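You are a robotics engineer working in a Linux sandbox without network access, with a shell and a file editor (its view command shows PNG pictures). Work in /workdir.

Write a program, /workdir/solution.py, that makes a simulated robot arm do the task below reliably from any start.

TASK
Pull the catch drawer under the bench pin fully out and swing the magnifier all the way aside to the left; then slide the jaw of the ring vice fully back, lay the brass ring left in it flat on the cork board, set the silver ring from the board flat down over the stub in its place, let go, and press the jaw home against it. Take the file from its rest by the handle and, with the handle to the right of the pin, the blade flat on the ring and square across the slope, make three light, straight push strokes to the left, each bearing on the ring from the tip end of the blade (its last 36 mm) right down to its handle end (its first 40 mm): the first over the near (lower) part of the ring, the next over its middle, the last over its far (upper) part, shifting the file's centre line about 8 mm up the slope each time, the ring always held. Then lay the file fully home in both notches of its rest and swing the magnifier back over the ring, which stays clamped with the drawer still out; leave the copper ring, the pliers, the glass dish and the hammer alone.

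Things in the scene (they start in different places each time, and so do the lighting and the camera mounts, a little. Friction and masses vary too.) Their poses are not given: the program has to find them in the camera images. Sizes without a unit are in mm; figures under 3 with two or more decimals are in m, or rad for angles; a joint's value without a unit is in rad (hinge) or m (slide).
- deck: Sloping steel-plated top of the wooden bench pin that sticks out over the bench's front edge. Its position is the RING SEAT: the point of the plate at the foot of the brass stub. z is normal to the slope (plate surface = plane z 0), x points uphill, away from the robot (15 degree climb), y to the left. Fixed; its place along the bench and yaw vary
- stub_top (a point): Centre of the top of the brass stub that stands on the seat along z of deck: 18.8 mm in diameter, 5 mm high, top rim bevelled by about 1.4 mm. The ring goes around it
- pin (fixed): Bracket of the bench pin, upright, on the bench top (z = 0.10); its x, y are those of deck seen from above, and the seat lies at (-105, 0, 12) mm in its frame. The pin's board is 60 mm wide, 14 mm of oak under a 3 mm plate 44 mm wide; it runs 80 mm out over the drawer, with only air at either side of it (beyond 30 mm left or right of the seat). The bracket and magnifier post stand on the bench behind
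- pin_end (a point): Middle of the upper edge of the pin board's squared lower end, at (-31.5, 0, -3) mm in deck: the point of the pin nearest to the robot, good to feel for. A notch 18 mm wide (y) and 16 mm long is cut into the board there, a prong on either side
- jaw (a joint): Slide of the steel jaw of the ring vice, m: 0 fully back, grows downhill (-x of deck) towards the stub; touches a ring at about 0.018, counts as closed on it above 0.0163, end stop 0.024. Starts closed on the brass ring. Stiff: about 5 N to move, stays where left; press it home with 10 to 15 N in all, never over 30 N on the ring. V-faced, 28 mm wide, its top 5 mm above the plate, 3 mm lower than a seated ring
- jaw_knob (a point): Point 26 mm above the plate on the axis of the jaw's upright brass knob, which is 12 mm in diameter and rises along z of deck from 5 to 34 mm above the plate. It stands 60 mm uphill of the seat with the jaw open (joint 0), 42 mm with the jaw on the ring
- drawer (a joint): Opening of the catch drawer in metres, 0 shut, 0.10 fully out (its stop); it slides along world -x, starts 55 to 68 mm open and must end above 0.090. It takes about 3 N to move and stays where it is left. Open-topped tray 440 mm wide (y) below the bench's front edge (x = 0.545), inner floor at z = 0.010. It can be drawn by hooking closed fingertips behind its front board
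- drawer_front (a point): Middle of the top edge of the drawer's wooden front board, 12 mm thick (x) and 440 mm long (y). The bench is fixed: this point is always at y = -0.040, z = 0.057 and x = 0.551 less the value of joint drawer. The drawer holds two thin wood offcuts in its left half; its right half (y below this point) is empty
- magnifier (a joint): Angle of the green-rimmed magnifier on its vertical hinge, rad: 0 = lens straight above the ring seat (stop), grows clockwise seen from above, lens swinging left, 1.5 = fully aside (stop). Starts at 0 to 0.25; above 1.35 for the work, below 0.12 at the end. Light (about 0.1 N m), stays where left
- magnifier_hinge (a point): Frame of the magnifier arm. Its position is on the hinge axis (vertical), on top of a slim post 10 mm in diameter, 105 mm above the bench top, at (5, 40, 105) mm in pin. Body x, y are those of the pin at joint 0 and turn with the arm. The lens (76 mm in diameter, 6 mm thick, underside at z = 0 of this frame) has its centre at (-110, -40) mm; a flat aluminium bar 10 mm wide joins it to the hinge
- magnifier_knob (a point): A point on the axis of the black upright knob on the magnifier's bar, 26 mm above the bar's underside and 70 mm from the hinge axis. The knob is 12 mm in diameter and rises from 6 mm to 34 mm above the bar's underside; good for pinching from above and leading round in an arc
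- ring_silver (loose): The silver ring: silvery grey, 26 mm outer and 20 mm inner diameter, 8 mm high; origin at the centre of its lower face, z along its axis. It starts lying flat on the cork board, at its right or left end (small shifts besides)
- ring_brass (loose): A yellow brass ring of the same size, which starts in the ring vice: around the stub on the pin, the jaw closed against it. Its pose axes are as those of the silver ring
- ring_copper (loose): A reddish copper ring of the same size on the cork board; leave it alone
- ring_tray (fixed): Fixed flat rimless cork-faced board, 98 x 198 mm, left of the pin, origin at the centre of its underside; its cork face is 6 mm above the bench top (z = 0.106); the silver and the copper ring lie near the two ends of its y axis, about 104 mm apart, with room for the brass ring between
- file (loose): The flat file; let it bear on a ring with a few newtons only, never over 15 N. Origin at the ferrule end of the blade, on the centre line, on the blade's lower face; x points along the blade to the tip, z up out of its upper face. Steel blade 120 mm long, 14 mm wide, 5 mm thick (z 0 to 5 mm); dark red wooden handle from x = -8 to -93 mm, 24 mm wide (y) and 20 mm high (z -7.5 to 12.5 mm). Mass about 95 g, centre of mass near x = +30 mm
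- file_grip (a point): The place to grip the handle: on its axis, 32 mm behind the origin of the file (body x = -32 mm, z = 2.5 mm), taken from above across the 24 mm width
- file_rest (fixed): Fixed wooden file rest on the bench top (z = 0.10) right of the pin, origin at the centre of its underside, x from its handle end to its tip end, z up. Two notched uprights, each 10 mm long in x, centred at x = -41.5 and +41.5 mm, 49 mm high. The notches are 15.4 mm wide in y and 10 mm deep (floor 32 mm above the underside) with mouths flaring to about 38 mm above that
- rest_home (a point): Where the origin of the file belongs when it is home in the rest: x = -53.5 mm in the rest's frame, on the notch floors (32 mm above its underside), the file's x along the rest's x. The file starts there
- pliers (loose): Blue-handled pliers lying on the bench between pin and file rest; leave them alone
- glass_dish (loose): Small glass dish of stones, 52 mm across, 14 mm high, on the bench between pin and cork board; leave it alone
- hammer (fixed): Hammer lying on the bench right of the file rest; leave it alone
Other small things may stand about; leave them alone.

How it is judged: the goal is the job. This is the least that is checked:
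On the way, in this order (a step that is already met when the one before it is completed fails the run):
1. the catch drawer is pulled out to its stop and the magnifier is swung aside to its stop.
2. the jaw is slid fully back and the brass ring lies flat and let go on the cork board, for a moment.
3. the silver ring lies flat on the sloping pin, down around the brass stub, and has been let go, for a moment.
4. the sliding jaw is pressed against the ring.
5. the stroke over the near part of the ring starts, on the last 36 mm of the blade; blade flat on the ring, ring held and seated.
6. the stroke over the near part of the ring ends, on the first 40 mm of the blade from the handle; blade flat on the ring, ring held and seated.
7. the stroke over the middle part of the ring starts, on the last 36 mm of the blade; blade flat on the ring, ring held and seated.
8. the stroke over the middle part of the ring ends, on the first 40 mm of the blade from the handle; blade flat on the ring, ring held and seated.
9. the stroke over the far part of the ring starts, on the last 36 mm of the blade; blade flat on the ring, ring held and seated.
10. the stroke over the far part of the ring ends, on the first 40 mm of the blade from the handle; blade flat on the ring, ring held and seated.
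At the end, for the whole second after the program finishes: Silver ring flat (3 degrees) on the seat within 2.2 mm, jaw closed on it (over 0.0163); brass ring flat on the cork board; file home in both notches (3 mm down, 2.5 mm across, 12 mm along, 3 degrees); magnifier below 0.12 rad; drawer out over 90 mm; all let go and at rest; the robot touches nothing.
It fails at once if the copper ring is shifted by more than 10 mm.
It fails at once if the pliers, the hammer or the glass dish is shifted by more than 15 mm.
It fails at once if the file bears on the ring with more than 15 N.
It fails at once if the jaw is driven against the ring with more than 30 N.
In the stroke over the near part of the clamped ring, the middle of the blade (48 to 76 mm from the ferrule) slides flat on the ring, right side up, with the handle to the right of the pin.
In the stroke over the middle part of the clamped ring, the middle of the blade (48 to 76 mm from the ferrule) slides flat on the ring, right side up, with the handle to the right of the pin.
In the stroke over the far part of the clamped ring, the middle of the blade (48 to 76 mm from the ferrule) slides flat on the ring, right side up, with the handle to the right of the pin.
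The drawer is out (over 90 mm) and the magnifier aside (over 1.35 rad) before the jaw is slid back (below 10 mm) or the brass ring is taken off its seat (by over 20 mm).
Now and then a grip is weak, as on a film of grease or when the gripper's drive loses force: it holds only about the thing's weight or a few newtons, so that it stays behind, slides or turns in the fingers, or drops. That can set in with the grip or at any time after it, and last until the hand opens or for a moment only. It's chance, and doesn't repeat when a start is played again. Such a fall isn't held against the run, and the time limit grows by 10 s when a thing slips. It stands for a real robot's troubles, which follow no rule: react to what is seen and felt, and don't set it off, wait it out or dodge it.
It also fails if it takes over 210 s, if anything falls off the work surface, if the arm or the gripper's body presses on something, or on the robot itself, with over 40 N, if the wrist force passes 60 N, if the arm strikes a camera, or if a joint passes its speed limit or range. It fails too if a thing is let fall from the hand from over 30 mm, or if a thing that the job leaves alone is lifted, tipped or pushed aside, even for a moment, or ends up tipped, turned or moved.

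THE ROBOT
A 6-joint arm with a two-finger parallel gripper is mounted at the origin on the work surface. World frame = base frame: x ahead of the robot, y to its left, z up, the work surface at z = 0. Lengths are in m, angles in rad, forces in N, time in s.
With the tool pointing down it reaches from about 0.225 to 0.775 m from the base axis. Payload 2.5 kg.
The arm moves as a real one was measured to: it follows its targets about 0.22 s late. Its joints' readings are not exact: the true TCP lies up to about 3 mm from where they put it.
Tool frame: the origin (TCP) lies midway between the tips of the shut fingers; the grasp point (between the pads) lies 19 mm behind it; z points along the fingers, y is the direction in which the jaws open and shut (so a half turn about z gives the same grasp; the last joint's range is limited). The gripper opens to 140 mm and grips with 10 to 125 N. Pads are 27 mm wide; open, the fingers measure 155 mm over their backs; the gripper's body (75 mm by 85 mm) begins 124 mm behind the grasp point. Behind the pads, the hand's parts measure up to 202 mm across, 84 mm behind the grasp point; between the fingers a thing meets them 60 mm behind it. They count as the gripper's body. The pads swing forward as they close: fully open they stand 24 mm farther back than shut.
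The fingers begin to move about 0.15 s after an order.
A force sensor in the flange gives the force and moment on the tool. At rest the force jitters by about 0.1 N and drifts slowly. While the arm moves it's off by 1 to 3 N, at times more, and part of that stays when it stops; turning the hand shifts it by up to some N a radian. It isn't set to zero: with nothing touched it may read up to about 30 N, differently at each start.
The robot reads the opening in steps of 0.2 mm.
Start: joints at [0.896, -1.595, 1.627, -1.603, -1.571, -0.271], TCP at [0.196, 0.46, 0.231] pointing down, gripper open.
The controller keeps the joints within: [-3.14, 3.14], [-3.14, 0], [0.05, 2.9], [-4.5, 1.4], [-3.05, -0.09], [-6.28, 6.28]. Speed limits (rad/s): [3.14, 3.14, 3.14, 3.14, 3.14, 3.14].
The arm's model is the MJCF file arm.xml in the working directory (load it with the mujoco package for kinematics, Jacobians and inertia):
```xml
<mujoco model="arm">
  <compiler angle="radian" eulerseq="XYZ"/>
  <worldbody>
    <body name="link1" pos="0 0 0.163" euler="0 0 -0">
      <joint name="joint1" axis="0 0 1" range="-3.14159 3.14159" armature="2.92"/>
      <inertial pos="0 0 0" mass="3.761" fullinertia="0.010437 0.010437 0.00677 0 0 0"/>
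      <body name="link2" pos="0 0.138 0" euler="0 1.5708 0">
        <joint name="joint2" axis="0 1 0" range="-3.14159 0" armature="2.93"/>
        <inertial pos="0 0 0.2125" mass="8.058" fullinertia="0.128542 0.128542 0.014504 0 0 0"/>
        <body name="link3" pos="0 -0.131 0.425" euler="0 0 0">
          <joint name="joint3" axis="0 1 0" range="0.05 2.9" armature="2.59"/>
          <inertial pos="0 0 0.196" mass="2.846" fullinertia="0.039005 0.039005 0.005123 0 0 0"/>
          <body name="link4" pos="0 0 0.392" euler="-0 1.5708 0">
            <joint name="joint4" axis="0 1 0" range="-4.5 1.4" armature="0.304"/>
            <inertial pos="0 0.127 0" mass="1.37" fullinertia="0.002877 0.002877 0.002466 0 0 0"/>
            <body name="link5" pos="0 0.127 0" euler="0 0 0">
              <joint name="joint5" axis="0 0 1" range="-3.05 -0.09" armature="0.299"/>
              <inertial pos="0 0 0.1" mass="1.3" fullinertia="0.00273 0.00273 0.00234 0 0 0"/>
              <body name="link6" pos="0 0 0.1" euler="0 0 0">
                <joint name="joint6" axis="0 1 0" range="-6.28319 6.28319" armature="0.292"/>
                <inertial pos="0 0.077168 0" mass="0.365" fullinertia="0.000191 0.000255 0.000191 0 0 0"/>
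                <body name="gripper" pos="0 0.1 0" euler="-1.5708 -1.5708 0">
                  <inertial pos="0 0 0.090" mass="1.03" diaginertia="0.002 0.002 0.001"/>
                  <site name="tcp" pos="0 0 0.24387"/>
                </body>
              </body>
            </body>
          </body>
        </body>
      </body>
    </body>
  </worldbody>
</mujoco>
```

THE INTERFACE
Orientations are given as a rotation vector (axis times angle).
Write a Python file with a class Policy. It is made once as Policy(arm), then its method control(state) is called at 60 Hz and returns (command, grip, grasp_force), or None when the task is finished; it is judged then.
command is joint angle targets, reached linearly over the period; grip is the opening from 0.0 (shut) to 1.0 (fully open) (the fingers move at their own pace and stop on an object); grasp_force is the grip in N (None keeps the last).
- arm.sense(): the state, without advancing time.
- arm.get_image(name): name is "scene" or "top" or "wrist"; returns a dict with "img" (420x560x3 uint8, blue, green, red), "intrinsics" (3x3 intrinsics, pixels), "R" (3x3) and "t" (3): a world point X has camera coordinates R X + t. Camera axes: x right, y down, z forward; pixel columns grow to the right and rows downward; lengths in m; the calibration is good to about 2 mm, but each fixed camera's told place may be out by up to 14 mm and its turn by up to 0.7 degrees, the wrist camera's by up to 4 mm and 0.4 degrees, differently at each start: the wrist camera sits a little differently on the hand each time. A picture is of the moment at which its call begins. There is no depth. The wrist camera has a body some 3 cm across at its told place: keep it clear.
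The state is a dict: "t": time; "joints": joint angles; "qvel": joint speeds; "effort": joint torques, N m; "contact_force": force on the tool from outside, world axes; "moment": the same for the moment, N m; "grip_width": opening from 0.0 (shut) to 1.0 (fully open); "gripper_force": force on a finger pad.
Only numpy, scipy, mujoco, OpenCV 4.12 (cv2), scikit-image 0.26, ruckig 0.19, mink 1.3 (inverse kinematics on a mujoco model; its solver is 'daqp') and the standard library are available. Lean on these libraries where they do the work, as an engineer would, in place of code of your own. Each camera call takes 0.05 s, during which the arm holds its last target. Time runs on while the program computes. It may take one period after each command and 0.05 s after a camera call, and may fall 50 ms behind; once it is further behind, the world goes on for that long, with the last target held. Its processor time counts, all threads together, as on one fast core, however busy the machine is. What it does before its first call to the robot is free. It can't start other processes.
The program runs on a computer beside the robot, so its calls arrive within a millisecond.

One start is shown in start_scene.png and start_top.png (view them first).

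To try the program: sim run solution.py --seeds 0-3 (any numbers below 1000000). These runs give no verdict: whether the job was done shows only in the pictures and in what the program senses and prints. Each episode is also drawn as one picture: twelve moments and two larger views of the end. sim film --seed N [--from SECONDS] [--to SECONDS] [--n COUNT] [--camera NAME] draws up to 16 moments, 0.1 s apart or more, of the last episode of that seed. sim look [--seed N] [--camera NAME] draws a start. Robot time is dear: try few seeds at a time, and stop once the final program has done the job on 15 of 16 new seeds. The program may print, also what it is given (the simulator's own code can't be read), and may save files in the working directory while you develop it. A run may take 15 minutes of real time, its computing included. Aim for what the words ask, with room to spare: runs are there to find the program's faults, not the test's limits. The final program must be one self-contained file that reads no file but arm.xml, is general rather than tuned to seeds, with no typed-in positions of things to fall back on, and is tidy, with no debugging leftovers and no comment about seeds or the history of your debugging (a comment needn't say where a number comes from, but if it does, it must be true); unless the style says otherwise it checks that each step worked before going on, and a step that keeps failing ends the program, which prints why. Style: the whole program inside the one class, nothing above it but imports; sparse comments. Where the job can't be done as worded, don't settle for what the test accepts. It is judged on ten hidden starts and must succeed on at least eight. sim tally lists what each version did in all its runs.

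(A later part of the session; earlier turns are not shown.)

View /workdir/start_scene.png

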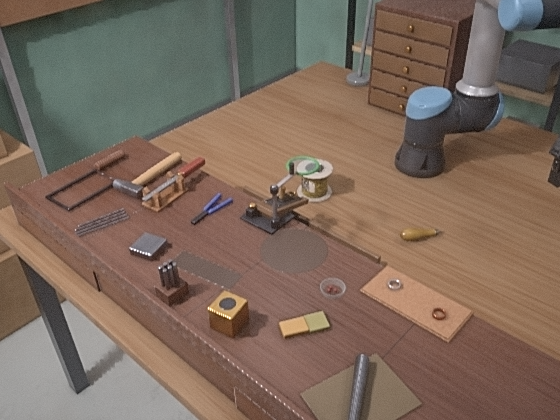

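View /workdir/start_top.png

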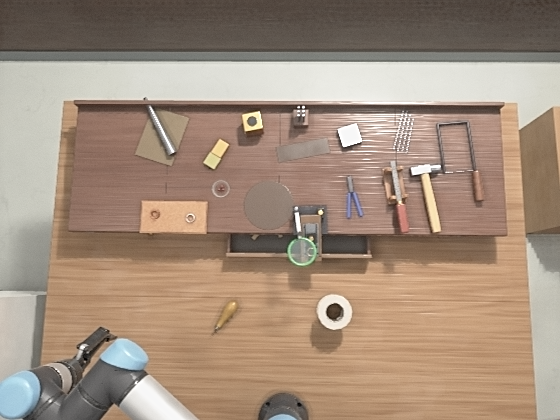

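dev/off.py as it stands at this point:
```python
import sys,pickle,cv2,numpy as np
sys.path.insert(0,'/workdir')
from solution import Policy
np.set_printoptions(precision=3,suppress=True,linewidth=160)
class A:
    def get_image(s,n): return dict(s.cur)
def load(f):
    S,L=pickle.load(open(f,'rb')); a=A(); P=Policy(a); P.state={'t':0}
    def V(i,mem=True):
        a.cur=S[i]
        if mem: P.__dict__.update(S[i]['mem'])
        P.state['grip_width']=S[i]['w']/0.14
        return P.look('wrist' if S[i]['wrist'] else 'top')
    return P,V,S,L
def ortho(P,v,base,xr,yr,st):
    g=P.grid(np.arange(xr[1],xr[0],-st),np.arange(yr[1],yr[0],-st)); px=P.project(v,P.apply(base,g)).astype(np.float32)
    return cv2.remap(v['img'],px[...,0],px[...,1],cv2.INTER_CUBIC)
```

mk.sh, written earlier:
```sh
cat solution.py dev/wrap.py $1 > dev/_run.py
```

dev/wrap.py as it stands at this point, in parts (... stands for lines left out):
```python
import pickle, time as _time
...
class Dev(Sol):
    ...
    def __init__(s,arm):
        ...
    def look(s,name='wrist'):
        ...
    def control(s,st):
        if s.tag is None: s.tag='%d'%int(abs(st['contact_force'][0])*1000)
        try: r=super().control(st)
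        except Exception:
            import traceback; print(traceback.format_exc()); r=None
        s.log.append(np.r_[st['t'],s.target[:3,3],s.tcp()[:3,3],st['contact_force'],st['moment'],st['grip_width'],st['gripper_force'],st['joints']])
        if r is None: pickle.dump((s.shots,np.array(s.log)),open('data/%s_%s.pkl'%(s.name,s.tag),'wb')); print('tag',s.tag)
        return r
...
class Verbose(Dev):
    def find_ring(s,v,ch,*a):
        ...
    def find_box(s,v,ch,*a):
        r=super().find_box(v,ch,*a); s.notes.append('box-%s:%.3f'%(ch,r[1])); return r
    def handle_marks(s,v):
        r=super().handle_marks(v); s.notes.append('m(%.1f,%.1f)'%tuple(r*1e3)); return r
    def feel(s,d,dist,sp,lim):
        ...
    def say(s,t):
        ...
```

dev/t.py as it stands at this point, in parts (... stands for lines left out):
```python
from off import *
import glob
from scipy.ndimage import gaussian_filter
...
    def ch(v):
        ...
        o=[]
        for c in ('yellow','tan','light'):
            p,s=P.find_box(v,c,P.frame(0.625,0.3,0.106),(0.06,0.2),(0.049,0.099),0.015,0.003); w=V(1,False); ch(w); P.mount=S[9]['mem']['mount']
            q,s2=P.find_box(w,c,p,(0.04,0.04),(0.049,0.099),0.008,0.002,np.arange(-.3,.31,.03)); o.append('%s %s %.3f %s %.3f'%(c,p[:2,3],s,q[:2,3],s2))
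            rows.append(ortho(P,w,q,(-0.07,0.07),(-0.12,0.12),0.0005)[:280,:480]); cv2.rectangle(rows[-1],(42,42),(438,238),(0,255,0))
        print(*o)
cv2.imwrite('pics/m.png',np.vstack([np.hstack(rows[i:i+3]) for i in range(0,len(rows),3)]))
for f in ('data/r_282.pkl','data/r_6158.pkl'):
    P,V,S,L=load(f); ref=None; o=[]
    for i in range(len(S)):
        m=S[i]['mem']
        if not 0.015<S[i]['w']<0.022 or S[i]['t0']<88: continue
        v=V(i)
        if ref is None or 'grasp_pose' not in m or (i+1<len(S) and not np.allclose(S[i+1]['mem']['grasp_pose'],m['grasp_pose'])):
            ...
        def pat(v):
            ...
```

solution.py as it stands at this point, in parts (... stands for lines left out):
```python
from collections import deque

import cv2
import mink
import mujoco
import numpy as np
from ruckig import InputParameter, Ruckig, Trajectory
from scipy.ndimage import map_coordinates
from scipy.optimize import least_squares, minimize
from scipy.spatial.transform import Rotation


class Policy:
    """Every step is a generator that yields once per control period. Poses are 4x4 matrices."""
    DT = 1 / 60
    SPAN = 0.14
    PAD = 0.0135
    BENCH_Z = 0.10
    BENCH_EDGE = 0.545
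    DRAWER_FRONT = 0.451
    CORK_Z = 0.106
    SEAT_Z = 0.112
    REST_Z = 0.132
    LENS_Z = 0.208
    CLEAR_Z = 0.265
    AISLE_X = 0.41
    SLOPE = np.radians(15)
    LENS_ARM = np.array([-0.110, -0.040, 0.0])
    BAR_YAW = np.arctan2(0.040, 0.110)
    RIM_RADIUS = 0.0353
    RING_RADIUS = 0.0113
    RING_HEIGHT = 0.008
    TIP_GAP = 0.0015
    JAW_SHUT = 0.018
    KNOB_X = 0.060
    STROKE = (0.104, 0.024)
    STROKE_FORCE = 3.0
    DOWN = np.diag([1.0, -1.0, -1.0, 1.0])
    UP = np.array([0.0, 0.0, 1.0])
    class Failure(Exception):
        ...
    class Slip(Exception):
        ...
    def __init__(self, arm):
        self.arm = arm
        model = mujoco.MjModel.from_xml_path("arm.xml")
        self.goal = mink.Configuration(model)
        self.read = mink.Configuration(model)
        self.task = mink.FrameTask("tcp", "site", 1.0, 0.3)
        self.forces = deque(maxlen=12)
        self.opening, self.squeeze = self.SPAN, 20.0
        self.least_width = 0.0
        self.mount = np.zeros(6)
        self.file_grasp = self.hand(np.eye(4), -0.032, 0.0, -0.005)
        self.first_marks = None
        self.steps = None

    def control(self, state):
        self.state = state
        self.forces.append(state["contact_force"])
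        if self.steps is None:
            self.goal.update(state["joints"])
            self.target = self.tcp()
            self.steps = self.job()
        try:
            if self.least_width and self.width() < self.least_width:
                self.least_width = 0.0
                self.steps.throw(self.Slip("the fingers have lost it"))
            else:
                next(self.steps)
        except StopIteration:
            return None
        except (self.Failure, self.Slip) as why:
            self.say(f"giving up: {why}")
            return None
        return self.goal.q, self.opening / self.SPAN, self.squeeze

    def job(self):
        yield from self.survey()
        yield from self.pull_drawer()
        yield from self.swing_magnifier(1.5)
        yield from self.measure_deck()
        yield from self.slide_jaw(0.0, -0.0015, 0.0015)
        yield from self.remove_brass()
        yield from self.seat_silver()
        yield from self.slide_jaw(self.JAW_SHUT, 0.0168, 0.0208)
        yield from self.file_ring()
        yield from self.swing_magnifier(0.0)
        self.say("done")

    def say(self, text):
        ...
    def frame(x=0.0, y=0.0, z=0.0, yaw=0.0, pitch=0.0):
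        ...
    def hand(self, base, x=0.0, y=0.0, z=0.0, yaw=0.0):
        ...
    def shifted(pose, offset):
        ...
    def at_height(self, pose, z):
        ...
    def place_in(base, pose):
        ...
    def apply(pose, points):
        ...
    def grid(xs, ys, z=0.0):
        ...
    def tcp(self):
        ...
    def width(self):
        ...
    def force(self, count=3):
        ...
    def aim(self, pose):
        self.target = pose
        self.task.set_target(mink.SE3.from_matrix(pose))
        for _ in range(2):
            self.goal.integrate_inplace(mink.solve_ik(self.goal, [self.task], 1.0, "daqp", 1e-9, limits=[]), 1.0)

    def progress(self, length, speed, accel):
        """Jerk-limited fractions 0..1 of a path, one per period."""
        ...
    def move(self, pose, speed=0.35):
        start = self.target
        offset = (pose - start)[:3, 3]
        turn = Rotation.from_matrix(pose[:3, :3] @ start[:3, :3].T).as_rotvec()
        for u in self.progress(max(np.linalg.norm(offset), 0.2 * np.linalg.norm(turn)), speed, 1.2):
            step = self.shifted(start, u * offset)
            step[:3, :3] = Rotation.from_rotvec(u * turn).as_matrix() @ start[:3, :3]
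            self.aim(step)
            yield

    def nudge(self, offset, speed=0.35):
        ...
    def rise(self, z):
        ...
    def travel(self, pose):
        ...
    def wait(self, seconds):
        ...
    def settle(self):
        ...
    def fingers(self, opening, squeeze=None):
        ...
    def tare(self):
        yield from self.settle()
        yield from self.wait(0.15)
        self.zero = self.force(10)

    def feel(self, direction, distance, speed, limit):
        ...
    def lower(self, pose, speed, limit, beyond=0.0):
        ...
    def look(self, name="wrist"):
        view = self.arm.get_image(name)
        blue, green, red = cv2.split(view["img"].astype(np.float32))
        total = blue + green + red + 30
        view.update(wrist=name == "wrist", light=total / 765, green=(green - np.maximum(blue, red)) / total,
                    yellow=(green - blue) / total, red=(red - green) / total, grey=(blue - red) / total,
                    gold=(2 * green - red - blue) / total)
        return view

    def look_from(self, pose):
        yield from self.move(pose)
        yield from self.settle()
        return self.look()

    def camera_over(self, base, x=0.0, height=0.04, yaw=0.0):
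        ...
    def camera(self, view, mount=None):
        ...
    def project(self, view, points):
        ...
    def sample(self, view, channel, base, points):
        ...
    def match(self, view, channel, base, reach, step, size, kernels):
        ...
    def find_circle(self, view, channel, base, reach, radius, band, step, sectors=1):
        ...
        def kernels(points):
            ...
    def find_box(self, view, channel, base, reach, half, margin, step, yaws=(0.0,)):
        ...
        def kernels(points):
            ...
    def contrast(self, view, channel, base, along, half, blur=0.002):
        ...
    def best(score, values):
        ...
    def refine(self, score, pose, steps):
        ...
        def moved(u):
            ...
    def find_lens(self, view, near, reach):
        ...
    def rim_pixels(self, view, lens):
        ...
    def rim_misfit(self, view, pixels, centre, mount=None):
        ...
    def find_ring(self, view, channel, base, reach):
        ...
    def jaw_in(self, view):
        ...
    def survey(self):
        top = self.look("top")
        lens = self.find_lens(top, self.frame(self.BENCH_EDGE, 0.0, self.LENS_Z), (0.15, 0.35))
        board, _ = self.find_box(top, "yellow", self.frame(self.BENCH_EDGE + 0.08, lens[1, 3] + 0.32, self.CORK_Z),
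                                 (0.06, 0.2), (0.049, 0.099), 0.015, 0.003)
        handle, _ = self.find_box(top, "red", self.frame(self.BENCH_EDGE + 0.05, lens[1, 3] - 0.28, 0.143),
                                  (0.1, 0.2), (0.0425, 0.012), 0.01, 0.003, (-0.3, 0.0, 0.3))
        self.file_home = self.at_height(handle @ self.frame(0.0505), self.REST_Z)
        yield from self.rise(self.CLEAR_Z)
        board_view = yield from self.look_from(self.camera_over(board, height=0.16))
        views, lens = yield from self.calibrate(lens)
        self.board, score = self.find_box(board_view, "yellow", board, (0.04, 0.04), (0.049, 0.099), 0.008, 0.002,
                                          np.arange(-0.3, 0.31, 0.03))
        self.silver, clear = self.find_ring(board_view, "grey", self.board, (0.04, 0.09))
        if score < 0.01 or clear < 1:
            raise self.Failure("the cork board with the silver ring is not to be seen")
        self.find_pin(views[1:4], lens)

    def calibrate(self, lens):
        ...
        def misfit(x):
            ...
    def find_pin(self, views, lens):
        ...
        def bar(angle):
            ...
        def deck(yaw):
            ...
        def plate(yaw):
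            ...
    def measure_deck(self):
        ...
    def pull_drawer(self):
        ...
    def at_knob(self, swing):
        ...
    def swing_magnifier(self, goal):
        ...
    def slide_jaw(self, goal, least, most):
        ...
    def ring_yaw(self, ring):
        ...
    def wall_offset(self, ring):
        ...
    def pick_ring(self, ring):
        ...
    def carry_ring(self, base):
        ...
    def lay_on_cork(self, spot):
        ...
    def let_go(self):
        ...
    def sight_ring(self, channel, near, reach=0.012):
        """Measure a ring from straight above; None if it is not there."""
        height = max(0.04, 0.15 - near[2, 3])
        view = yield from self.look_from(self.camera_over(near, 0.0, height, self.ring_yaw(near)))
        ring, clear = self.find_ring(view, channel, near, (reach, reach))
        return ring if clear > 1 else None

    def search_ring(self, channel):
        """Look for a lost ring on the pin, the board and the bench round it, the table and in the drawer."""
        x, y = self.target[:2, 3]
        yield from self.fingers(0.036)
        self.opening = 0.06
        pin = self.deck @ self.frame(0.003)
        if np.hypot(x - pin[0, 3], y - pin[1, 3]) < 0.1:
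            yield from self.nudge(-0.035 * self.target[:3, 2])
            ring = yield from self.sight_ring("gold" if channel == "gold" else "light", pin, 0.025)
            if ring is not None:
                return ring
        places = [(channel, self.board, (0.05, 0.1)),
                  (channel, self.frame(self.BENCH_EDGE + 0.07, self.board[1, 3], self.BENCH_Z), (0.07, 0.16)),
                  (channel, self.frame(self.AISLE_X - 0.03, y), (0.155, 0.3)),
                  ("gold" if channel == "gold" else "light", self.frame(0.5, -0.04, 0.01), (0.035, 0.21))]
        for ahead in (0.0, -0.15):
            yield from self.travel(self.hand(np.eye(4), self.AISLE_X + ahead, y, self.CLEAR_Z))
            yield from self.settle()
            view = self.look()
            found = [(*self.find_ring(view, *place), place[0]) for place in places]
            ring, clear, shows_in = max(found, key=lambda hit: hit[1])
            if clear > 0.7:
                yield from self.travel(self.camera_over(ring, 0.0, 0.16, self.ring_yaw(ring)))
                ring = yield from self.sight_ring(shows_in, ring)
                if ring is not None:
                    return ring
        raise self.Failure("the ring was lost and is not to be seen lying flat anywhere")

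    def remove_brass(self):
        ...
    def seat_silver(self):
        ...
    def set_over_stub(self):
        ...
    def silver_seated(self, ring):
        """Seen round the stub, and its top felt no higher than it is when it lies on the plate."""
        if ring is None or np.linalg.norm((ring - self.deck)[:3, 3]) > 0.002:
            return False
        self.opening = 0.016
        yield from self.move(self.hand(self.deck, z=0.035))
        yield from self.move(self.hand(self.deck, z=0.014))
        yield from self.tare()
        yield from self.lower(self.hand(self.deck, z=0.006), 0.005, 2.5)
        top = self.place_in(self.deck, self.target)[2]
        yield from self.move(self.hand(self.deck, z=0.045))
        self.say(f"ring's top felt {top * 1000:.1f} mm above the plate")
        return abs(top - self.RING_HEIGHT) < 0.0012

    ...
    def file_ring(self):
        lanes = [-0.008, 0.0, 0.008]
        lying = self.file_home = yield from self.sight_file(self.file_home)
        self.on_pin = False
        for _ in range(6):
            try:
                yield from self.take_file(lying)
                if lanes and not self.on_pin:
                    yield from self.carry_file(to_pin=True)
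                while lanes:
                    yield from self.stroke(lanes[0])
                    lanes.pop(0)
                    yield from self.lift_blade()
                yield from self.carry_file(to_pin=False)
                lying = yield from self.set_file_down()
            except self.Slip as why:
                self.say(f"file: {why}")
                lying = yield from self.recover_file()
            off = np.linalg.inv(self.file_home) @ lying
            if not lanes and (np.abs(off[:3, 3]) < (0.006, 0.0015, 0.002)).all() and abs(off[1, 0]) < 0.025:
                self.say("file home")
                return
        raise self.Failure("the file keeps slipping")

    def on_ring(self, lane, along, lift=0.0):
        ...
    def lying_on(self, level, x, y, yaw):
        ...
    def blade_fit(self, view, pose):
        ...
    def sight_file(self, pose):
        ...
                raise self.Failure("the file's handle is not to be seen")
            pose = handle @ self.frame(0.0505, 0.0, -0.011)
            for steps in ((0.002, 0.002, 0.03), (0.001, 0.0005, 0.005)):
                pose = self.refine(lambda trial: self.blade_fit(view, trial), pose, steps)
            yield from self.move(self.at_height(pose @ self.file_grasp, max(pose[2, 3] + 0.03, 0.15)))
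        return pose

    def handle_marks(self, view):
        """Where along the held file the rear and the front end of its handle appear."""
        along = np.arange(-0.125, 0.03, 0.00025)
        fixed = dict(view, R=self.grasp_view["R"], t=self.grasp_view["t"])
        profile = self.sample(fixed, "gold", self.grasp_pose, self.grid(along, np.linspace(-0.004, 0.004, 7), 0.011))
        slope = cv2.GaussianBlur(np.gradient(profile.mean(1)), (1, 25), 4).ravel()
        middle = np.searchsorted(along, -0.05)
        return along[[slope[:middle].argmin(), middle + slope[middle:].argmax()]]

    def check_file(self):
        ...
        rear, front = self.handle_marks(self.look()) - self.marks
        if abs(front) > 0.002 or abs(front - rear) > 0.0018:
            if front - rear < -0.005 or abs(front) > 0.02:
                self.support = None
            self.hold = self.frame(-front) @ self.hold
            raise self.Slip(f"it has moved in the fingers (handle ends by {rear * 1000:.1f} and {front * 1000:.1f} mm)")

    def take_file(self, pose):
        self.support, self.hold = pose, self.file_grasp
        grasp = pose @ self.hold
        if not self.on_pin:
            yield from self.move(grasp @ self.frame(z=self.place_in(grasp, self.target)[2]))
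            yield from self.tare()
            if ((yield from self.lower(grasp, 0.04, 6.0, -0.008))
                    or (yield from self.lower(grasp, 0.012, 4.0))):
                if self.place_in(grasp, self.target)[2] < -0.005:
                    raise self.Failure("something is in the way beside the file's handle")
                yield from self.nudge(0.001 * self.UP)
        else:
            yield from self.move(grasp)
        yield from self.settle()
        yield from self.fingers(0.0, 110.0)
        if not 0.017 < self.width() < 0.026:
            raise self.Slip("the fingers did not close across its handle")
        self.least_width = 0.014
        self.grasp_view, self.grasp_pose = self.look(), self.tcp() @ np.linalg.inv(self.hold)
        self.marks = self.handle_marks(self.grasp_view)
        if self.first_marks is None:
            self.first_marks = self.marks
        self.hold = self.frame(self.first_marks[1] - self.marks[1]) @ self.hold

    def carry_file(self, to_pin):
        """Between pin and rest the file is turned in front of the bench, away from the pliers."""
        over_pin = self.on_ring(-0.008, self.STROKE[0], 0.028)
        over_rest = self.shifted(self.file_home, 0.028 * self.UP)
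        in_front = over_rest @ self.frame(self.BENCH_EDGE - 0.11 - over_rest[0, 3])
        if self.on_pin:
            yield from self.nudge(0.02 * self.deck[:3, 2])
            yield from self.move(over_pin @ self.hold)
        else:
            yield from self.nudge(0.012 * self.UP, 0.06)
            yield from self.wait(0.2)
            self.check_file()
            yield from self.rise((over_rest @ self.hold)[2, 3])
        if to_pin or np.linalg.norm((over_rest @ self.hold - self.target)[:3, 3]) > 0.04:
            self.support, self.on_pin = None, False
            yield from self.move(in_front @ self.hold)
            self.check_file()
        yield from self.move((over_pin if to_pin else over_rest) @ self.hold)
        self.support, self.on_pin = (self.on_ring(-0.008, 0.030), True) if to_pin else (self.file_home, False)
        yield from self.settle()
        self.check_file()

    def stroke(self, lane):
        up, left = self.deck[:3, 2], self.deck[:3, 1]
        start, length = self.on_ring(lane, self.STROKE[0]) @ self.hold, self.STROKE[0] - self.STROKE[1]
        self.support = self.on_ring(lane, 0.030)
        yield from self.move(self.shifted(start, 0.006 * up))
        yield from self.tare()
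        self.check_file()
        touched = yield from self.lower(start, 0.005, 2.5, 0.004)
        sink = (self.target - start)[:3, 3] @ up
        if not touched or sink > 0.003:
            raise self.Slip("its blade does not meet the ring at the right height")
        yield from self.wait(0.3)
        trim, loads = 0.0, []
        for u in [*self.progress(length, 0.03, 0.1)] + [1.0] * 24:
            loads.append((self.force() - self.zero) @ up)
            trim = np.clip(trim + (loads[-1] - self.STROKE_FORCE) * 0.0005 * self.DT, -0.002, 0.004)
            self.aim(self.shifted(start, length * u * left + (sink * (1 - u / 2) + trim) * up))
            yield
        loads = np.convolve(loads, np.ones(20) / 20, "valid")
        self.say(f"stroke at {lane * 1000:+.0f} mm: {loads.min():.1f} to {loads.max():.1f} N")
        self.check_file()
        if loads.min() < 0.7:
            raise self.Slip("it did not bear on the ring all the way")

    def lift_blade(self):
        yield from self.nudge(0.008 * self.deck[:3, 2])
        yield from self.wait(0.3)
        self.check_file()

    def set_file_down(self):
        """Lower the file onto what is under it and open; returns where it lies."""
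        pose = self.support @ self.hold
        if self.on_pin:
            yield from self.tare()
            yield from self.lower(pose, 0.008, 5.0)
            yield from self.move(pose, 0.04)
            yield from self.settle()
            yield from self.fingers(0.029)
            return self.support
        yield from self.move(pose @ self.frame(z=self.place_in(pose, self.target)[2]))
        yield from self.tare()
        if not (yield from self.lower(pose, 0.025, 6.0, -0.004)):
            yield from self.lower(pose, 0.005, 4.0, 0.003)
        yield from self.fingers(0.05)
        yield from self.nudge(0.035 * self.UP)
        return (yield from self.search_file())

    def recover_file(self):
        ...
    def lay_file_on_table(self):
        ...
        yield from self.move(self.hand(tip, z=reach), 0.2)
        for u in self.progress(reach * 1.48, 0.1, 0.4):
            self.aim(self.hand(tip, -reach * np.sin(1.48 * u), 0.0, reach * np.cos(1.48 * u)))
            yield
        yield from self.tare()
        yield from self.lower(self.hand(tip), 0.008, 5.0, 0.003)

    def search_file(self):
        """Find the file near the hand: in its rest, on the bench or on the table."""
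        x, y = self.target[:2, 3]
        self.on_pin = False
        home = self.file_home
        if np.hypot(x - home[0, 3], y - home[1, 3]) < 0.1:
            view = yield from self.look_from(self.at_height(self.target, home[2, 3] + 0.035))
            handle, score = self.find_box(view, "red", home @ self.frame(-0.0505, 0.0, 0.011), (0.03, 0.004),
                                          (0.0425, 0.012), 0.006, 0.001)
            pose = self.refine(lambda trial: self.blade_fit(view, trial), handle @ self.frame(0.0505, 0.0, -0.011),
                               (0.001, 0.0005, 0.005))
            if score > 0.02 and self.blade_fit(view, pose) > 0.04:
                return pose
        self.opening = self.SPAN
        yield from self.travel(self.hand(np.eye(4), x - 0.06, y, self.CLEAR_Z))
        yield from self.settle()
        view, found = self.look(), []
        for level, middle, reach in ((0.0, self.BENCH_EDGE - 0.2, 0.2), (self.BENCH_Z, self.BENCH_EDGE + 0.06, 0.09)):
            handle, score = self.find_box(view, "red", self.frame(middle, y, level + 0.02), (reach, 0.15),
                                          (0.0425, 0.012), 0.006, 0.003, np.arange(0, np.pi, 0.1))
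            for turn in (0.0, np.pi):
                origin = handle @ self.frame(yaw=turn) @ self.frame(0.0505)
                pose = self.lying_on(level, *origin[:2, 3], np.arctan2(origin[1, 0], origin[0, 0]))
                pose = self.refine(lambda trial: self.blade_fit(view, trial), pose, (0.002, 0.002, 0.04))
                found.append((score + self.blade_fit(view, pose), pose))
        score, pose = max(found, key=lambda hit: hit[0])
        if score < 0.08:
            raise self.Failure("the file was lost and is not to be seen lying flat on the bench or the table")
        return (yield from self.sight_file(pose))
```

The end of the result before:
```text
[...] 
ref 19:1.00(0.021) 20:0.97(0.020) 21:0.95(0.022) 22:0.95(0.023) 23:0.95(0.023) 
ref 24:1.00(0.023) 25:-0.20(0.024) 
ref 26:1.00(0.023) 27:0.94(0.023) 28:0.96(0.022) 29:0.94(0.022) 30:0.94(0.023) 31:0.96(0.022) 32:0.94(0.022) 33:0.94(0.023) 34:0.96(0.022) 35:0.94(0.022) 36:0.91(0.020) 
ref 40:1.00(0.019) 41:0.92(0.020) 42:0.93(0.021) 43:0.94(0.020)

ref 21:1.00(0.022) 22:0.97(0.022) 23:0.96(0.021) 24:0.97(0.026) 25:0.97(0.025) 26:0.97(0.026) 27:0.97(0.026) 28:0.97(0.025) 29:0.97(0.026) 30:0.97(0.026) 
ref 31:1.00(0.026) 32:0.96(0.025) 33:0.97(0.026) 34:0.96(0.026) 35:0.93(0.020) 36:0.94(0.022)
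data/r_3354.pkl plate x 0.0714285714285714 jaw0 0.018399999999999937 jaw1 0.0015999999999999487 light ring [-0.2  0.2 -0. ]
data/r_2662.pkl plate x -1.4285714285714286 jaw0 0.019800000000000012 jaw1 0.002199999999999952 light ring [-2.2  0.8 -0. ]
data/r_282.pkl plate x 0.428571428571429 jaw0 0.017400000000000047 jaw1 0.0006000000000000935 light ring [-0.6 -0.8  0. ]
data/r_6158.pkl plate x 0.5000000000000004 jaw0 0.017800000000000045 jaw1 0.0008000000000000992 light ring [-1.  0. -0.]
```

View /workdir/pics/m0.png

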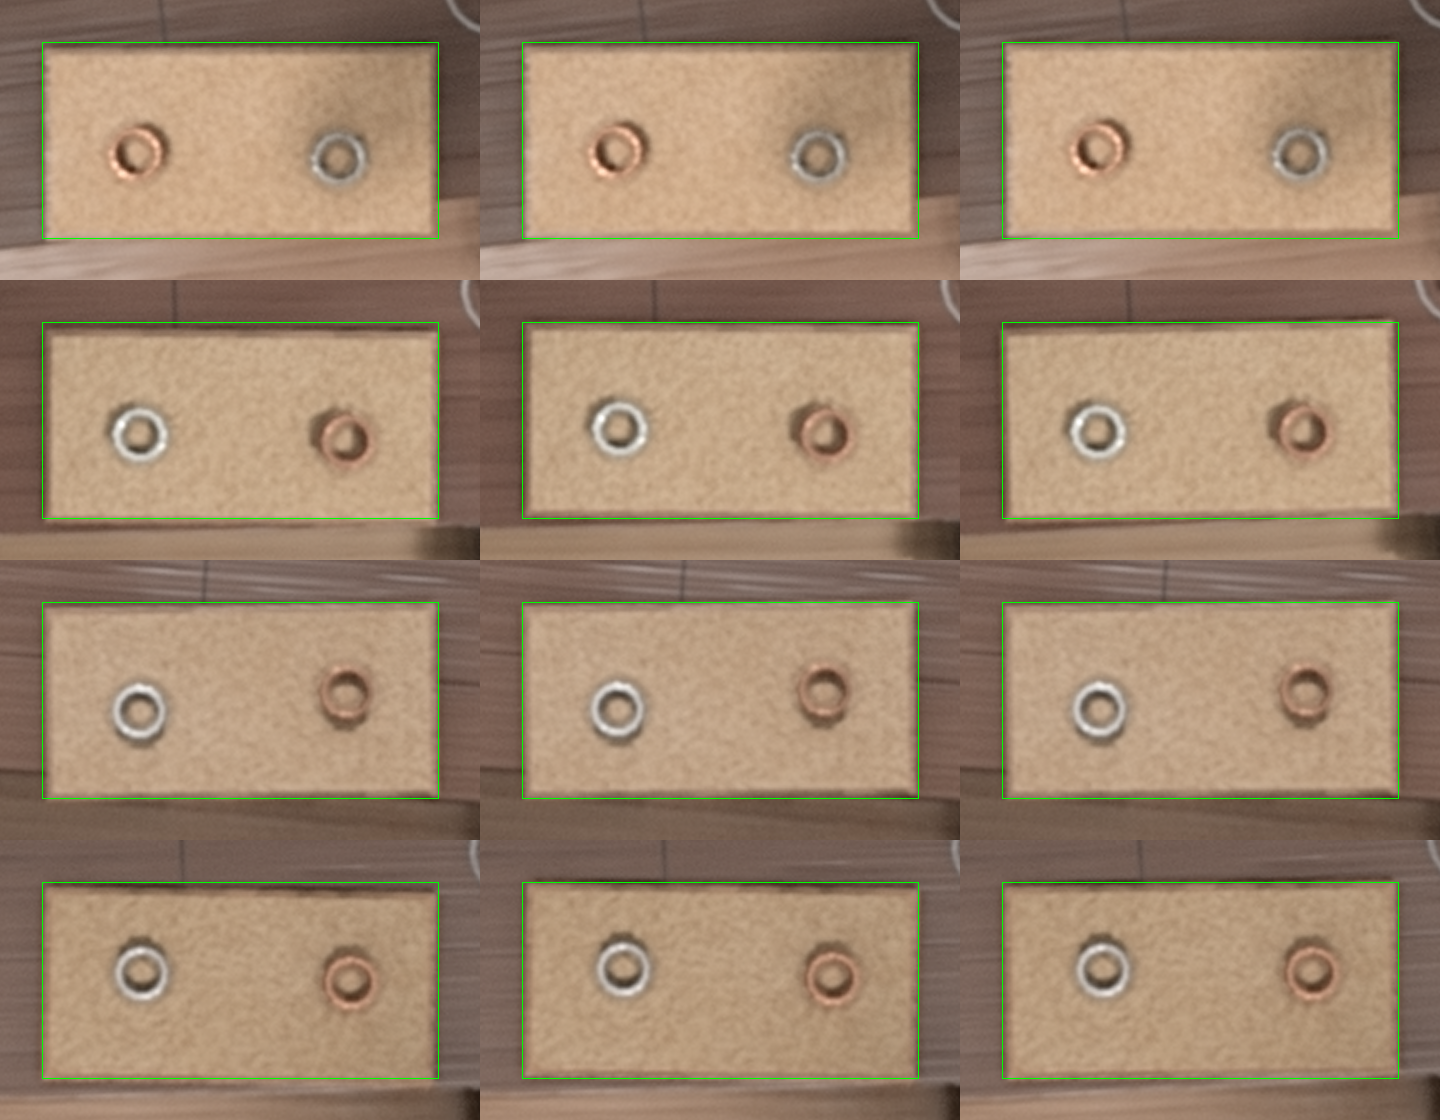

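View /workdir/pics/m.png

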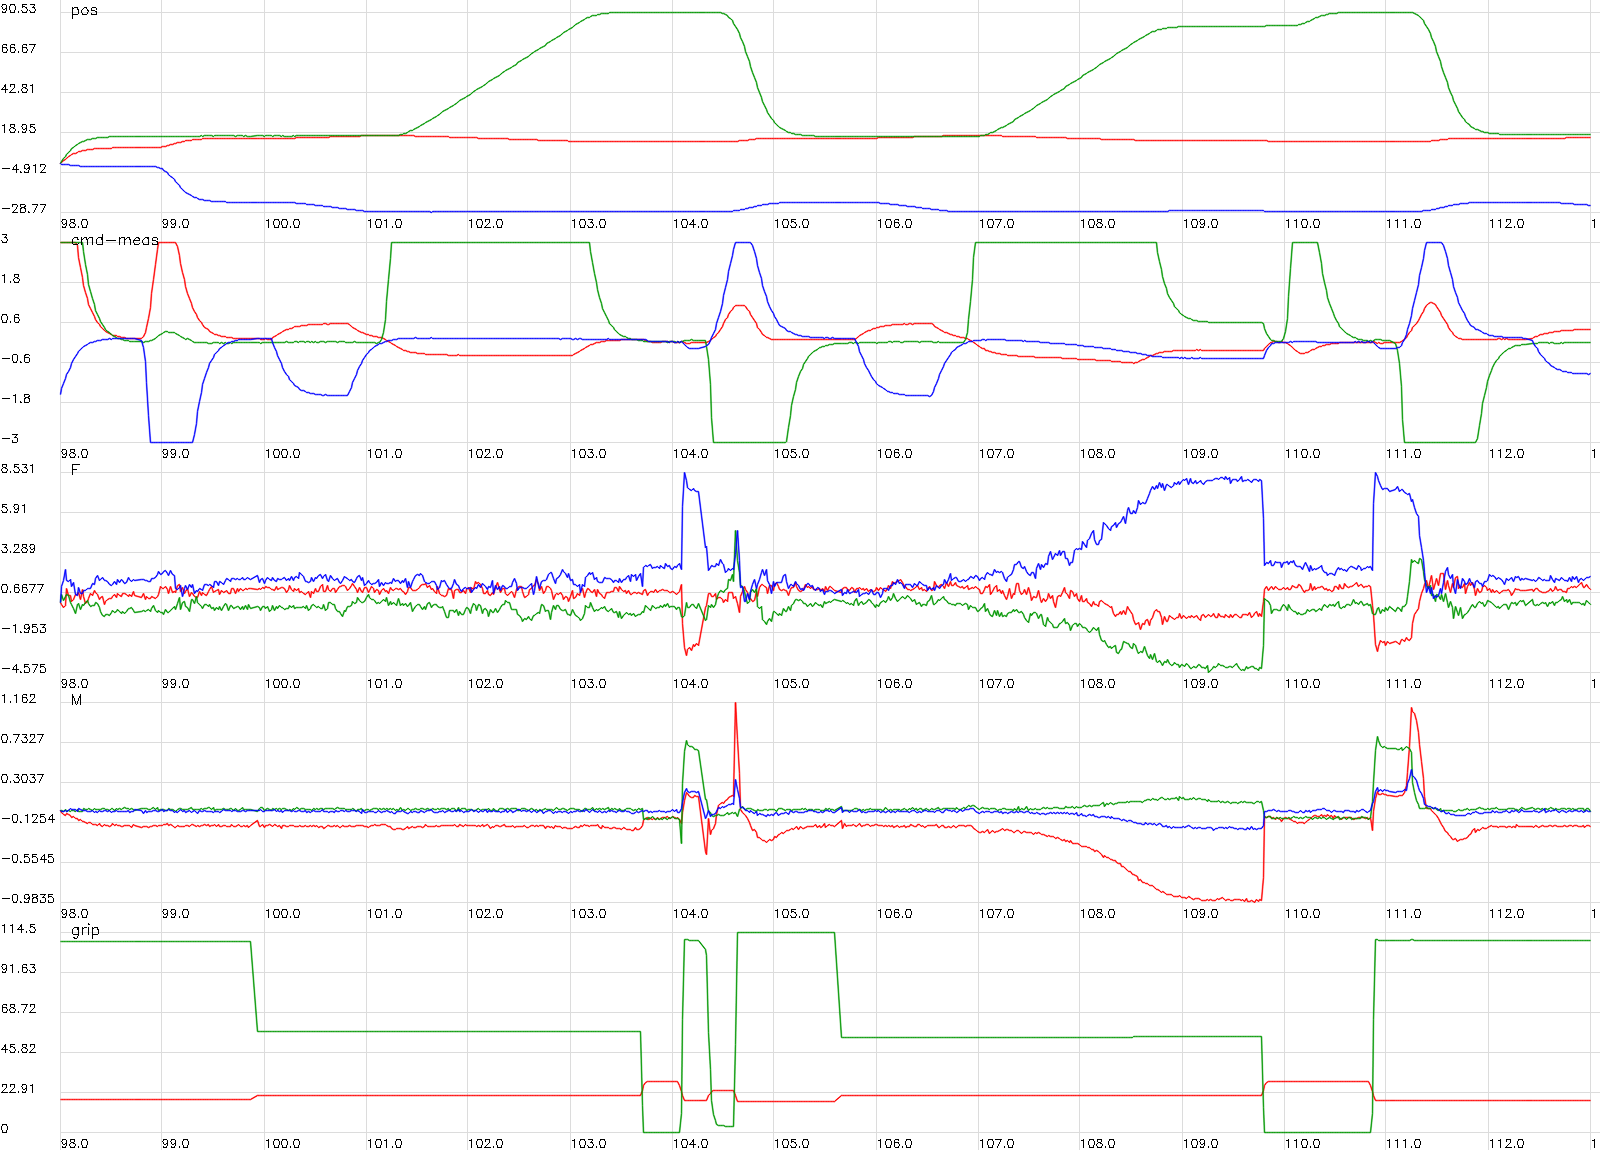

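```bash
cd /workdir; cat > dev/e.py <<'E'
s=open('solution.py').read()
def rep(a,b,n=1):
    global s
    assert s.count(a)>=1,a
    s=s.replace(a,b)
def sec(a,b,new):
    global s
    i=s.index(a); j=s.index(b,i) if b else len(s); s=s[:i]+new+s[j:]
rep("import map_coordinates","import gaussian_filter1d, map_coordinates")
rep("        self.least_width = 0.0\n        self.mount","        self.least_width = self.least_pinch = 0.0\n        self.mount")
rep("self.first_marks = None","self.first_grasp = None")
rep('''                self.least_width = 0.0
                self.steps.throw(self.Slip("the fingers have lost it"))
''','''                self.least_width = self.least_pinch = 0.0
                self.steps.throw(self.Slip("the fingers have lost it"))
            elif self.least_pinch and state["gripper_force"] < self.least_pinch:
                self.least_pinch = 0.0
                self.steps.throw(self.Slip("the grip has gone weak"))
''')
rep("        self.least_width = 0.0\n        self.opening, self.squeeze = opening","        self.least_width = self.least_pinch = 0.0\n        self.opening, self.squeeze = opening")
rep("slide_jaw(0.0, -0.0015, 0.0015)","slide_jaw(0.0, -0.0025, 0.0025)")
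rep("0.0168, 0.0208","0.0175, 0.0215")
rep('''        self.target = pose
        self.task''','''        before, self.target = self.goal.q, pose
        self.task''')
rep('''limits=[]), 1.0)
''','''limits=[]), 1.0)
        if np.abs(self.goal.q - before).max() > 3.1 * self.DT:
            raise self.Failure("the arm is at the edge of its reach")
''')
rep('''        start = self.target
        offset = (pose''','''        if not 0.225 < np.hypot(*pose[:2, 3]) < 0.79:
            raise self.Failure(f"{pose[:3, 3].round(2)} is out of reach")
        start = self.target
        offset = (pose''')
rep('''yellow=(green - blue) / total, red=(red - green) / total, grey=(blue - red) / total,
                    gold=(2 * green - red - blue) / total)''','''tan=(red - blue) / 255, grey=(blue - red) / total, gold=(2 * green - red - blue) / total,
                    red=(red - green) / total, crimson=np.maximum((red - green - abs(green - blue)) / total, 0.06))''')
rep('"yellow"','"tan"'); rep("score < 0.01 or clear","score < 0.025 or clear")
rep('find_box(top, "red"','find_box(top, "crimson"'); rep("(0.1, 0.2), (0.0425","(0.08, 0.15), (0.0425")
rep('''        yield from self.move(self.hand(self.deck, z=0.045))
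        self.say(f"ring's top felt {top * 1000:.1f} mm above the plate")
        return abs(top - self.RING_HEIGHT) < 0.0012''','''        yield from self.move(self.hand(self.deck, z=0.045))
        self.say(f"ring's top felt {top * 1000:.1f} mm above the plate")
        return -0.001 < top - self.RING_HEIGHT < 0.0018''')
rep('''                yield from self.travel(self.camera_over(ring, 0.0, 0.16, self.ring_yaw(ring)))''','''                yield from self.travel(self.hand(ring, z=0.16, yaw=self.ring_yaw(ring)))''')
sec("    def search_ring","        places = [",'''    def search_ring(self, channel):
        """Look for a lost ring under the hand, then on the board, the bench, the table and in the drawer."""
        x, y = self.target[:2, 3]
        yield from self.fingers(0.036)
        on_pin = np.hypot(x - self.deck[0, 3], y - self.deck[1, 3]) < 0.1
        if on_pin or (np.abs(self.place_in(self.board, self.target)[:2]) < (0.04, 0.09)).all():
            yield from self.nudge(-0.03 * self.target[:3, 2])
            near = self.deck if on_pin else self.frame(x, y, self.CORK_Z)
            ring = yield from self.sight_ring("light" if on_pin and channel == "grey" else channel, near, 0.025)
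            if ring is not None:
                return ring
        self.opening = 0.09
''')
sec("    def handle_marks","    def take_file",'''    def hatching(self, view, grasp, moved=np.eye(4), margin=0.0):
        """The cuts on the blade of the held file, had it `moved` in the fingers since `grasp`."""
        then, pose = grasp
        strip = self.grid(np.r_[0.012 - margin:0.112 + margin:0.0005], np.linspace(-0.004, 0.004, 9), 0.005)
        light = self.sample(dict(view, R=then["R"], t=then["t"]), "light", pose @ moved, strip)
        return light - gaussian_filter1d(light, 4, axis=0)

    def file_in_hand(self, view, grasp, pitches, drops):
        """How the file has slid, tilted and sunk in the fingers since `grasp`; None if nothing matches."""
        template, pivot, found = self.hatching(grasp[0], grasp), self.frame(-0.032, 0.0, 0.0025), []
        for pitch, drop in product(pitches, drops):
            moved = pivot @ self.frame(z=-drop, pitch=pitch) @ np.linalg.inv(pivot)
            score = cv2.matchTemplate(self.hatching(view, grasp, moved, 0.025), template, cv2.TM_CCOEFF_NORMED).ravel()
            found.append((score.max(), moved @ self.frame(score.argmax() * 0.0005 - 0.025)))
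        score, moved = max(found, key=lambda hit: hit[0])
        return moved if score > 0.55 else None

    def check_file(self):
        then, now = (self.hatching(view, self.grasp) for view in (self.grasp[0], self.look()))
        if cv2.matchTemplate(now, then, cv2.TM_CCOEFF_NORMED).max() < 0.5:
            raise self.Slip("it has moved in the fingers")

''')
rep("from collections import deque\n","from collections import deque\nfrom itertools import product\n")
sec("        self.grasp_view, self.grasp_pose =","    def carry_file",'''        self.grasp = self.look(), self.tcp() @ np.linalg.inv(self.hold)
        self.first_grasp = self.first_grasp or self.grasp
        moved = self.file_in_hand(self.grasp[0], self.first_grasp, np.arange(-0.06, 0.061, 0.01), [0.0])
        if moved is None:
            raise self.Slip("it does not sit in the hand as it did at first")
        self.hold = self.frame(-moved[0, 3]) @ self.hold

''')
rep('''        if self.on_pin:
            yield from self.nudge(0.02 * self.deck[:3, 2])''','''        self.least_pinch = 30.0
        if self.on_pin:
            yield from self.nudge(0.02 * self.deck[:3, 2])''')
rep('''        yield from self.settle()
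        self.check_file()

    def stroke''','''        yield from self.settle()
        self.least_pinch = 0.0
        self.check_file()

    def stroke''')
rep('''                if lanes and not self.on_pin:
                    yield from self.carry_file(to_pin=True)
''','''                if self.on_pin:
                    yield from self.lift_blade()
                elif lanes:
                    yield from self.carry_file(to_pin=True)
''')
sec("    def stroke(","    def lift_blade",'''    def stroke(self, lane):
        start = self.on_ring(lane, self.STROKE[0]) @ self.hold
        self.support = self.on_ring(lane, 0.030)
        yield from self.move(start @ self.frame(z=-0.006))
        yield from self.tare()
        self.check_file()
        touched = yield from self.lower(start, 0.005, 2.5, 0.004)
        if not touched or self.place_in(start, self.target)[2] < -0.003:
            raise self.Slip("its blade does not meet the ring at the right height")
        loads = yield from self.push_file(self.STROKE[0] - self.STROKE[1], self.place_in(start, self.target)[2] / 2)
        self.say(f"stroke at {lane * 1000:+.0f} mm: {loads.min():.1f} to {loads.max():.1f} N")
        self.check_file()
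        if loads.min() < 0.7:
            raise self.Slip("it did not bear on the ring all the way")

    def push_file(self, length, rise):
        """Push to the left along the ring under a steady load; returns the load over time."""
        up, left, start = self.deck[:3, 2], self.deck[:3, 1], self.target
        trim, loads = 0.0, []
        yield from self.wait(0.3)
        for u in [*self.progress(abs(length), 0.03, 0.1)] + [1.0] * 24:
            loads.append((self.force() - self.zero) @ up)
            trim = max(trim + (loads[-1] - self.STROKE_FORCE) * 0.0005 * self.DT, -0.0015)
            self.aim(self.shifted(start, length * u * left + (rise * u + trim) * up))
            yield
        return np.convolve(loads, np.ones(20) / 20, "valid")

''')
sec("    def set_file_down","    def search_file",'''    def set_file_down(self, speed):
        """Lower the file onto what it hangs over and let go; returns where it lies."""
        pose = self.support @ self.hold
        yield from self.move(self.at_height(pose, self.target[2, 3]), 0.1)
        yield from self.tare()
        height = (self.target - pose)[2, 3]
        if not (yield from self.feel(-self.UP, height - 0.004, speed, 6.0)):
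            yield from self.feel(-self.UP, min(height, 0.004) + 0.003, 0.005, 4.0)
        yield from self.fingers(0.05)
        yield from self.move(self.support @ self.frame(z=0.035) @ self.file_grasp)
        return (yield from self.search_file())

    def balance_file(self):
        """Slide the file on until its centre of mass is on the ring, and just open the fingers round it."""
        up, left = self.deck[:3, 2], self.deck[:3, 1]
        pose = self.support @ self.hold
        ahead = (pose - self.target)[:3, 3] @ left
        height = max((self.target - pose)[:3, 3] @ up, 0.005)
        yield from self.move(self.shifted(pose, height * up - ahead * left), 0.1)
        yield from self.tare()
        yield from self.feel(-up, height, 0.007, 2.5)
        yield from self.push_file(ahead, 0.0)
        yield from self.fingers(0.029)
        return self.support

    def recover_file(self):
        """Get the file to lie somewhere, so that it can be gripped anew."""
        self.least_pinch = 0.0
        try:
            yield from self.settle()
            if self.least_width and self.support is not None:
                moved = self.file_in_hand(self.look(), self.grasp, np.arange(-0.1, 0.5, 0.015), (0.0, 0.005, 0.010))
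                if moved is not None:
                    self.hold = np.linalg.inv(moved) @ self.hold
                    return (yield from self.balance_file() if self.on_pin else self.set_file_down(0.012))
            if self.least_width:
                yield from self.lay_file_on_table()
        except self.Slip as why:
            self.say(f"file: {why}")
        yield from self.fingers(0.05)
        return (yield from self.search_file())

    def lay_file_on_table(self):
        """Set the tip of the dangling file on the table and lower the handle round it."""
        self.on_pin, reach, arc = False, 0.156, 1.48
        tip = self.frame(self.AISLE_X - 0.025, self.file_home[1, 3] - 0.02)
        yield from self.rise(0.23)
        yield from self.move(self.hand(tip, z=0.23), 0.2)
        yield from self.tare()
        yield from self.lower(self.hand(tip, z=reach), 0.04, 4.0)
        for u in self.progress(reach * arc, 0.06, 0.3):
            self.aim(self.hand(tip, -reach * np.sin(arc * u), 0.0, reach * np.cos(arc * u)))
            if (self.force() - self.zero)[2] > 4.0 and not self.opening:
                # Barely touching pads let the handle pivot.
                self.opening = 0.0228
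                yield from self.wait(0.4)
            yield
        yield from self.lower(self.hand(tip), 0.008, 8.0, 0.003)

''')
rep("lying = yield from self.set_file_down()","lying = yield from self.set_file_down(0.025)")
rep('''self.find_box(view, "red", self.frame(middle''','''self.find_box(view, "crimson", self.frame(middle''')
rep("if score < 0.08:","if score < 0.06:")
open('solution.py','w').write(s)
w=open('dev/wrap.py').read()
w=w.replace('''    def handle_marks(s,v):
        r=super().handle_marks(v); s.notes.append('m(%.1f,%.1f)'%tuple(r*1e3)); return r
''','''    def file_in_hand(s,*a):
        r=super().file_in_hand(*a); s.notes.append('inhand '+('None' if r is None else '%s %.1fdeg'%(((s.apply(r,[-0.032,0,0.0025])-[-0.032,0,0.0025])*1e3).round(1),np.degrees(r[0,2])))); return r
''')
w=w.replace("        if r is None: pickle","        if r is not None and st['gripper_force']<0.3*s.squeeze and s.least_width and not getattr(s,'weak',0): s.notes.append('WEAK@%.1f'%st['t']); s.weak=1\n        if not s.least_width: s.weak=0\n        if r is None: pickle")
open('dev/wrap.py','w').write(w)
E
python dev/e.py; cat > dev/t.py <<'E'
from off import *
import glob,time
for f in sorted(glob.glob('data/s2*')+glob.glob('data/r_*')):
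    P,V,S,L=load(f); v=V(0); o=[]
    for y,ry in ((-0.32,0.06),(-0.52,0.08),(-0.15,0.06)):
        p,s=P.find_box(v,'crimson',P.frame(0.595,y,0.143),(0.08,ry),(0.0425,0.012),0.01,0.003,(-.3,0,.3)); o.append('%s %.3f'%(p[:2,3],s))
    sp=np.abs(np.diff(L[:,15:21],axis=0))/np.diff(L[:,0])[:,None] if L.shape[1]>15 else None
    print(f,*o,[(round(L[sp[:,j].argmax(),0]),round(sp[:,j].max(),1)) for j in range(6)])
P,V,S,L=load('data/r_282.pkl'); g=(V(24),S[24]['tcp']@np.linalg.inv(P.file_grasp)); v=V(25); t=time.time(); print(P.file_in_hand(v,g,np.arange(-0.1,0.5,0.015),(0,.005,.01)),time.time()-t)
E
python dev/t.py; sh dev/mk.sh;  sim run dev/_run.py --seeds 7,9 || true
```

```text
data/r_2662.pkl [ 0.592 -0.323] 0.045 [ 0.673 -0.544] 0.000 [ 0.577 -0.138] 0.000 [(59, np.float64(1.0)), (29, np.float64(1.0)), (74, np.float64(1.2)), (20, np.float64(0.9)), (80, np.float64(0.4)), (3, np.float64(2.6))]
data/r_282.pkl [ 0.598 -0.293] 0.046 [ 0.673 -0.547] 0.002 [ 0.607 -0.195] 0.000 [(70, np.float64(1.2)), (89, np.float64(0.9)), (89, np.float64(1.2)), (143, np.float64(1.0)), (70, np.float64(0.4)), (46, np.float64(2.7))]
data/r_3354.pkl [ 0.595 -0.272] 0.045 [ 0.67 -0.55] 0.001 [ 0.667 -0.21 ] 0.001 [(30, np.float64(0.8)), (30, np.float64(0.9)), (30, np.float64(1.0)), (21, np.float64(0.9)), (30, np.float64(0.3)), (30, np.float64(2.4))]
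data/r_6158.pkl [ 0.601 -0.305] 0.034 [ 0.643 -0.454] 0.000 [ 0.553 -0.096] 0.000 [(80, np.float64(1.2)), (99, np.float64(1.0)), (99, np.float64(1.3)), (21, np.float64(0.9)), (45, np.float64(0.4)), (30, np.float64(2.5))]
data/s2_14185.pkl [ 0.577 -0.314] 0.041 [ 0.655 -0.541] 0.000 [ 0.556 -0.21 ] 0.000 [(28, np.float64(0.9)), (28, np.float64(1.0)), (28, np.float64(1.0)), (18, np.float64(0.9)), (28, np.float64(0.3)), (28, np.float64(2.5))]
data/s2_471.pkl [ 0.604 -0.332] 0.047 [ 0.667 -0.55 ] 0.001 [ 0.574 -0.21 ] 0.000 [(27, np.float64(0.9)), (27, np.float64(1.0)), (27, np.float64(1.0)), (19, np.float64(0.9)), (27, np.float64(0.4)), (27, np.float64(2.6))]
data/s2_5660.pkl [ 0.601 -0.35 ] 0.045 [ 0.607 -0.571] 0.000 [ 0.616 -0.192] 0.000 [(28, np.float64(1.0)), (28, np.float64(0.9)), (27, np.float64(0.9)), (19, np.float64(0.9)), (28, np.float64(0.4)), (28, np.float64(2.7))]
[[ 1.     0.     0.005  0.007]
 [ 0.     1.     0.     0.   ]
 [-0.005  0.     1.    -0.   ]
 [ 0.     0.     0.     1.   ]] 0.14678621292114258
seed 7: ran (137.09 s, 0.16 s of it while the program computed)
  peaks (forces smoothed over 0.04 s; joint_speed as a share of its limit): {'wrist_N': 18.34, 'joint_speed': 0.78}
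  printed:
    [  13.0 s] seat at [0.496 0.007], yaw -0.05, magnifier at 0.21   | box-tan:0.098 box-crimson:0.045 box-tan:0.073 grey:2.9
    [  20.2 s] drawer out   | hit[ 469.1 -190.    44. ]
    [  29.4 s] magnifier at 1.51   | hit[583.6 106.8 220. ]
    [  39.0 s] jaw at 1.6 mm   | gold:3.4 hit[58.9 -0.  16. ]
    [  50.7 s] brass ring on the cork   | hit[ 0.   0.  -0.1] WEAK@48.3 hit[591.  334.  111.9] gold:3.7
    [  68.2 s] ring's top felt 8.7 mm above the plate   | grey:3.6 hit[583.4 384.6 106.3] hit[0.  0.  1.7] light:4.2 hit[0.  0.  8.7]
    [  68.2 s] silver ring on the seat   | 
    [  76.5 s] jaw at 20.2 mm   | hit[38.9  0.  16. ]
    [  89.1 s] file: it has moved in the fingers   | box-red:0.061 box-red:0.072 inhand [0. 0. 0.] 0.0deg
    [ 103.2 s] stroke at -8 mm: 2.4 to 3.9 N   | inhand [ 0.  0. -5.] 0.3deg inhand [0. 0. 0.] 0.0deg hit[  -8.  -136.     2.8]
    [ 110.5 s] stroke at +0 mm: 2.5 to 3.7 N   | hit[   0. -136.    3.]
    [ 117.6 s] stroke at +8 mm: 2.4 to 3.8 N   | hit[   8.  -136.     3.1]
    [ 126.2 s] file home   | hit[ 616.1 -273.4  128. ] box-red:0.069
    [ 135.7 s] magnifier at -0.00   | hit[70.3 16.4 93.2]
    [ 135.7 s] done   | 
    tag 3354
seed 9: ran (129.48 s, 0.07 s of it while the program computed)
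  peaks (forces smoothed over 0.04 s; joint_speed as a share of its limit): {'wrist_N': 19.03, 'joint_speed': 0.81}
  printed:
    [  13.1 s] seat at [ 0.497 -0.066], yaw 0.06, magnifier at 0.04   | box-tan:0.044 box-crimson:0.040 box-tan:0.087 grey:2.9
    [  20.0 s] drawer out   | hit[ -51.6 -122.3  -56.6]
    [  29.3 s] magnifier at 1.51   | hit[573.1  43.7 220. ]
    [  39.0 s] jaw at 0.8 mm   | gold:3.0 hit[59.2 -0.  16. ]
    [  51.6 s] brass ring on the cork   | hit[ 0.   0.  -0.4] hit[599.  334.  107.9] gold:2.5
    [  69.3 s] ring's top felt 8.7 mm above the plate   | grey:3.1 hit[585.1 383.2 106.3] hit[0.  0.  1.6] light:3.0 hit[-0.  -0.   8.7]
    [  69.3 s] silver ring on the seat   | 
    [  77.4 s] jaw at 19.6 mm   | hit[39.7 -0.  16. ]
    [  95.5 s] stroke at -8 mm: 2.7 to 3.7 N   | box-red:0.056 box-red:0.057 inhand [0. 0. 0.] 0.0deg hit[  -8.  -136.     2.2]
    [ 102.8 s] stroke at +0 mm: 2.4 to 3.7 N   | hit[   0.  -136.     2.4]
    [ 110.0 s] stroke at +8 mm: 2.3 to 3.6 N   | hit[   8.  -136.     2.4]
    [ 118.6 s] file home   | hit[ 609.4 -306.4  127.5] box-red:0.054
    [ 128.1 s] magnifier at -0.01   | hit[70.3 16.2 93.4]
    [ 128.1 s] done   | 
    tag 6192
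seed 7 drawn, picture: /workdir/pics/film_14_7.png
seed 9 drawn, picture: /workdir/pics/film_14_9.png
2 run
```

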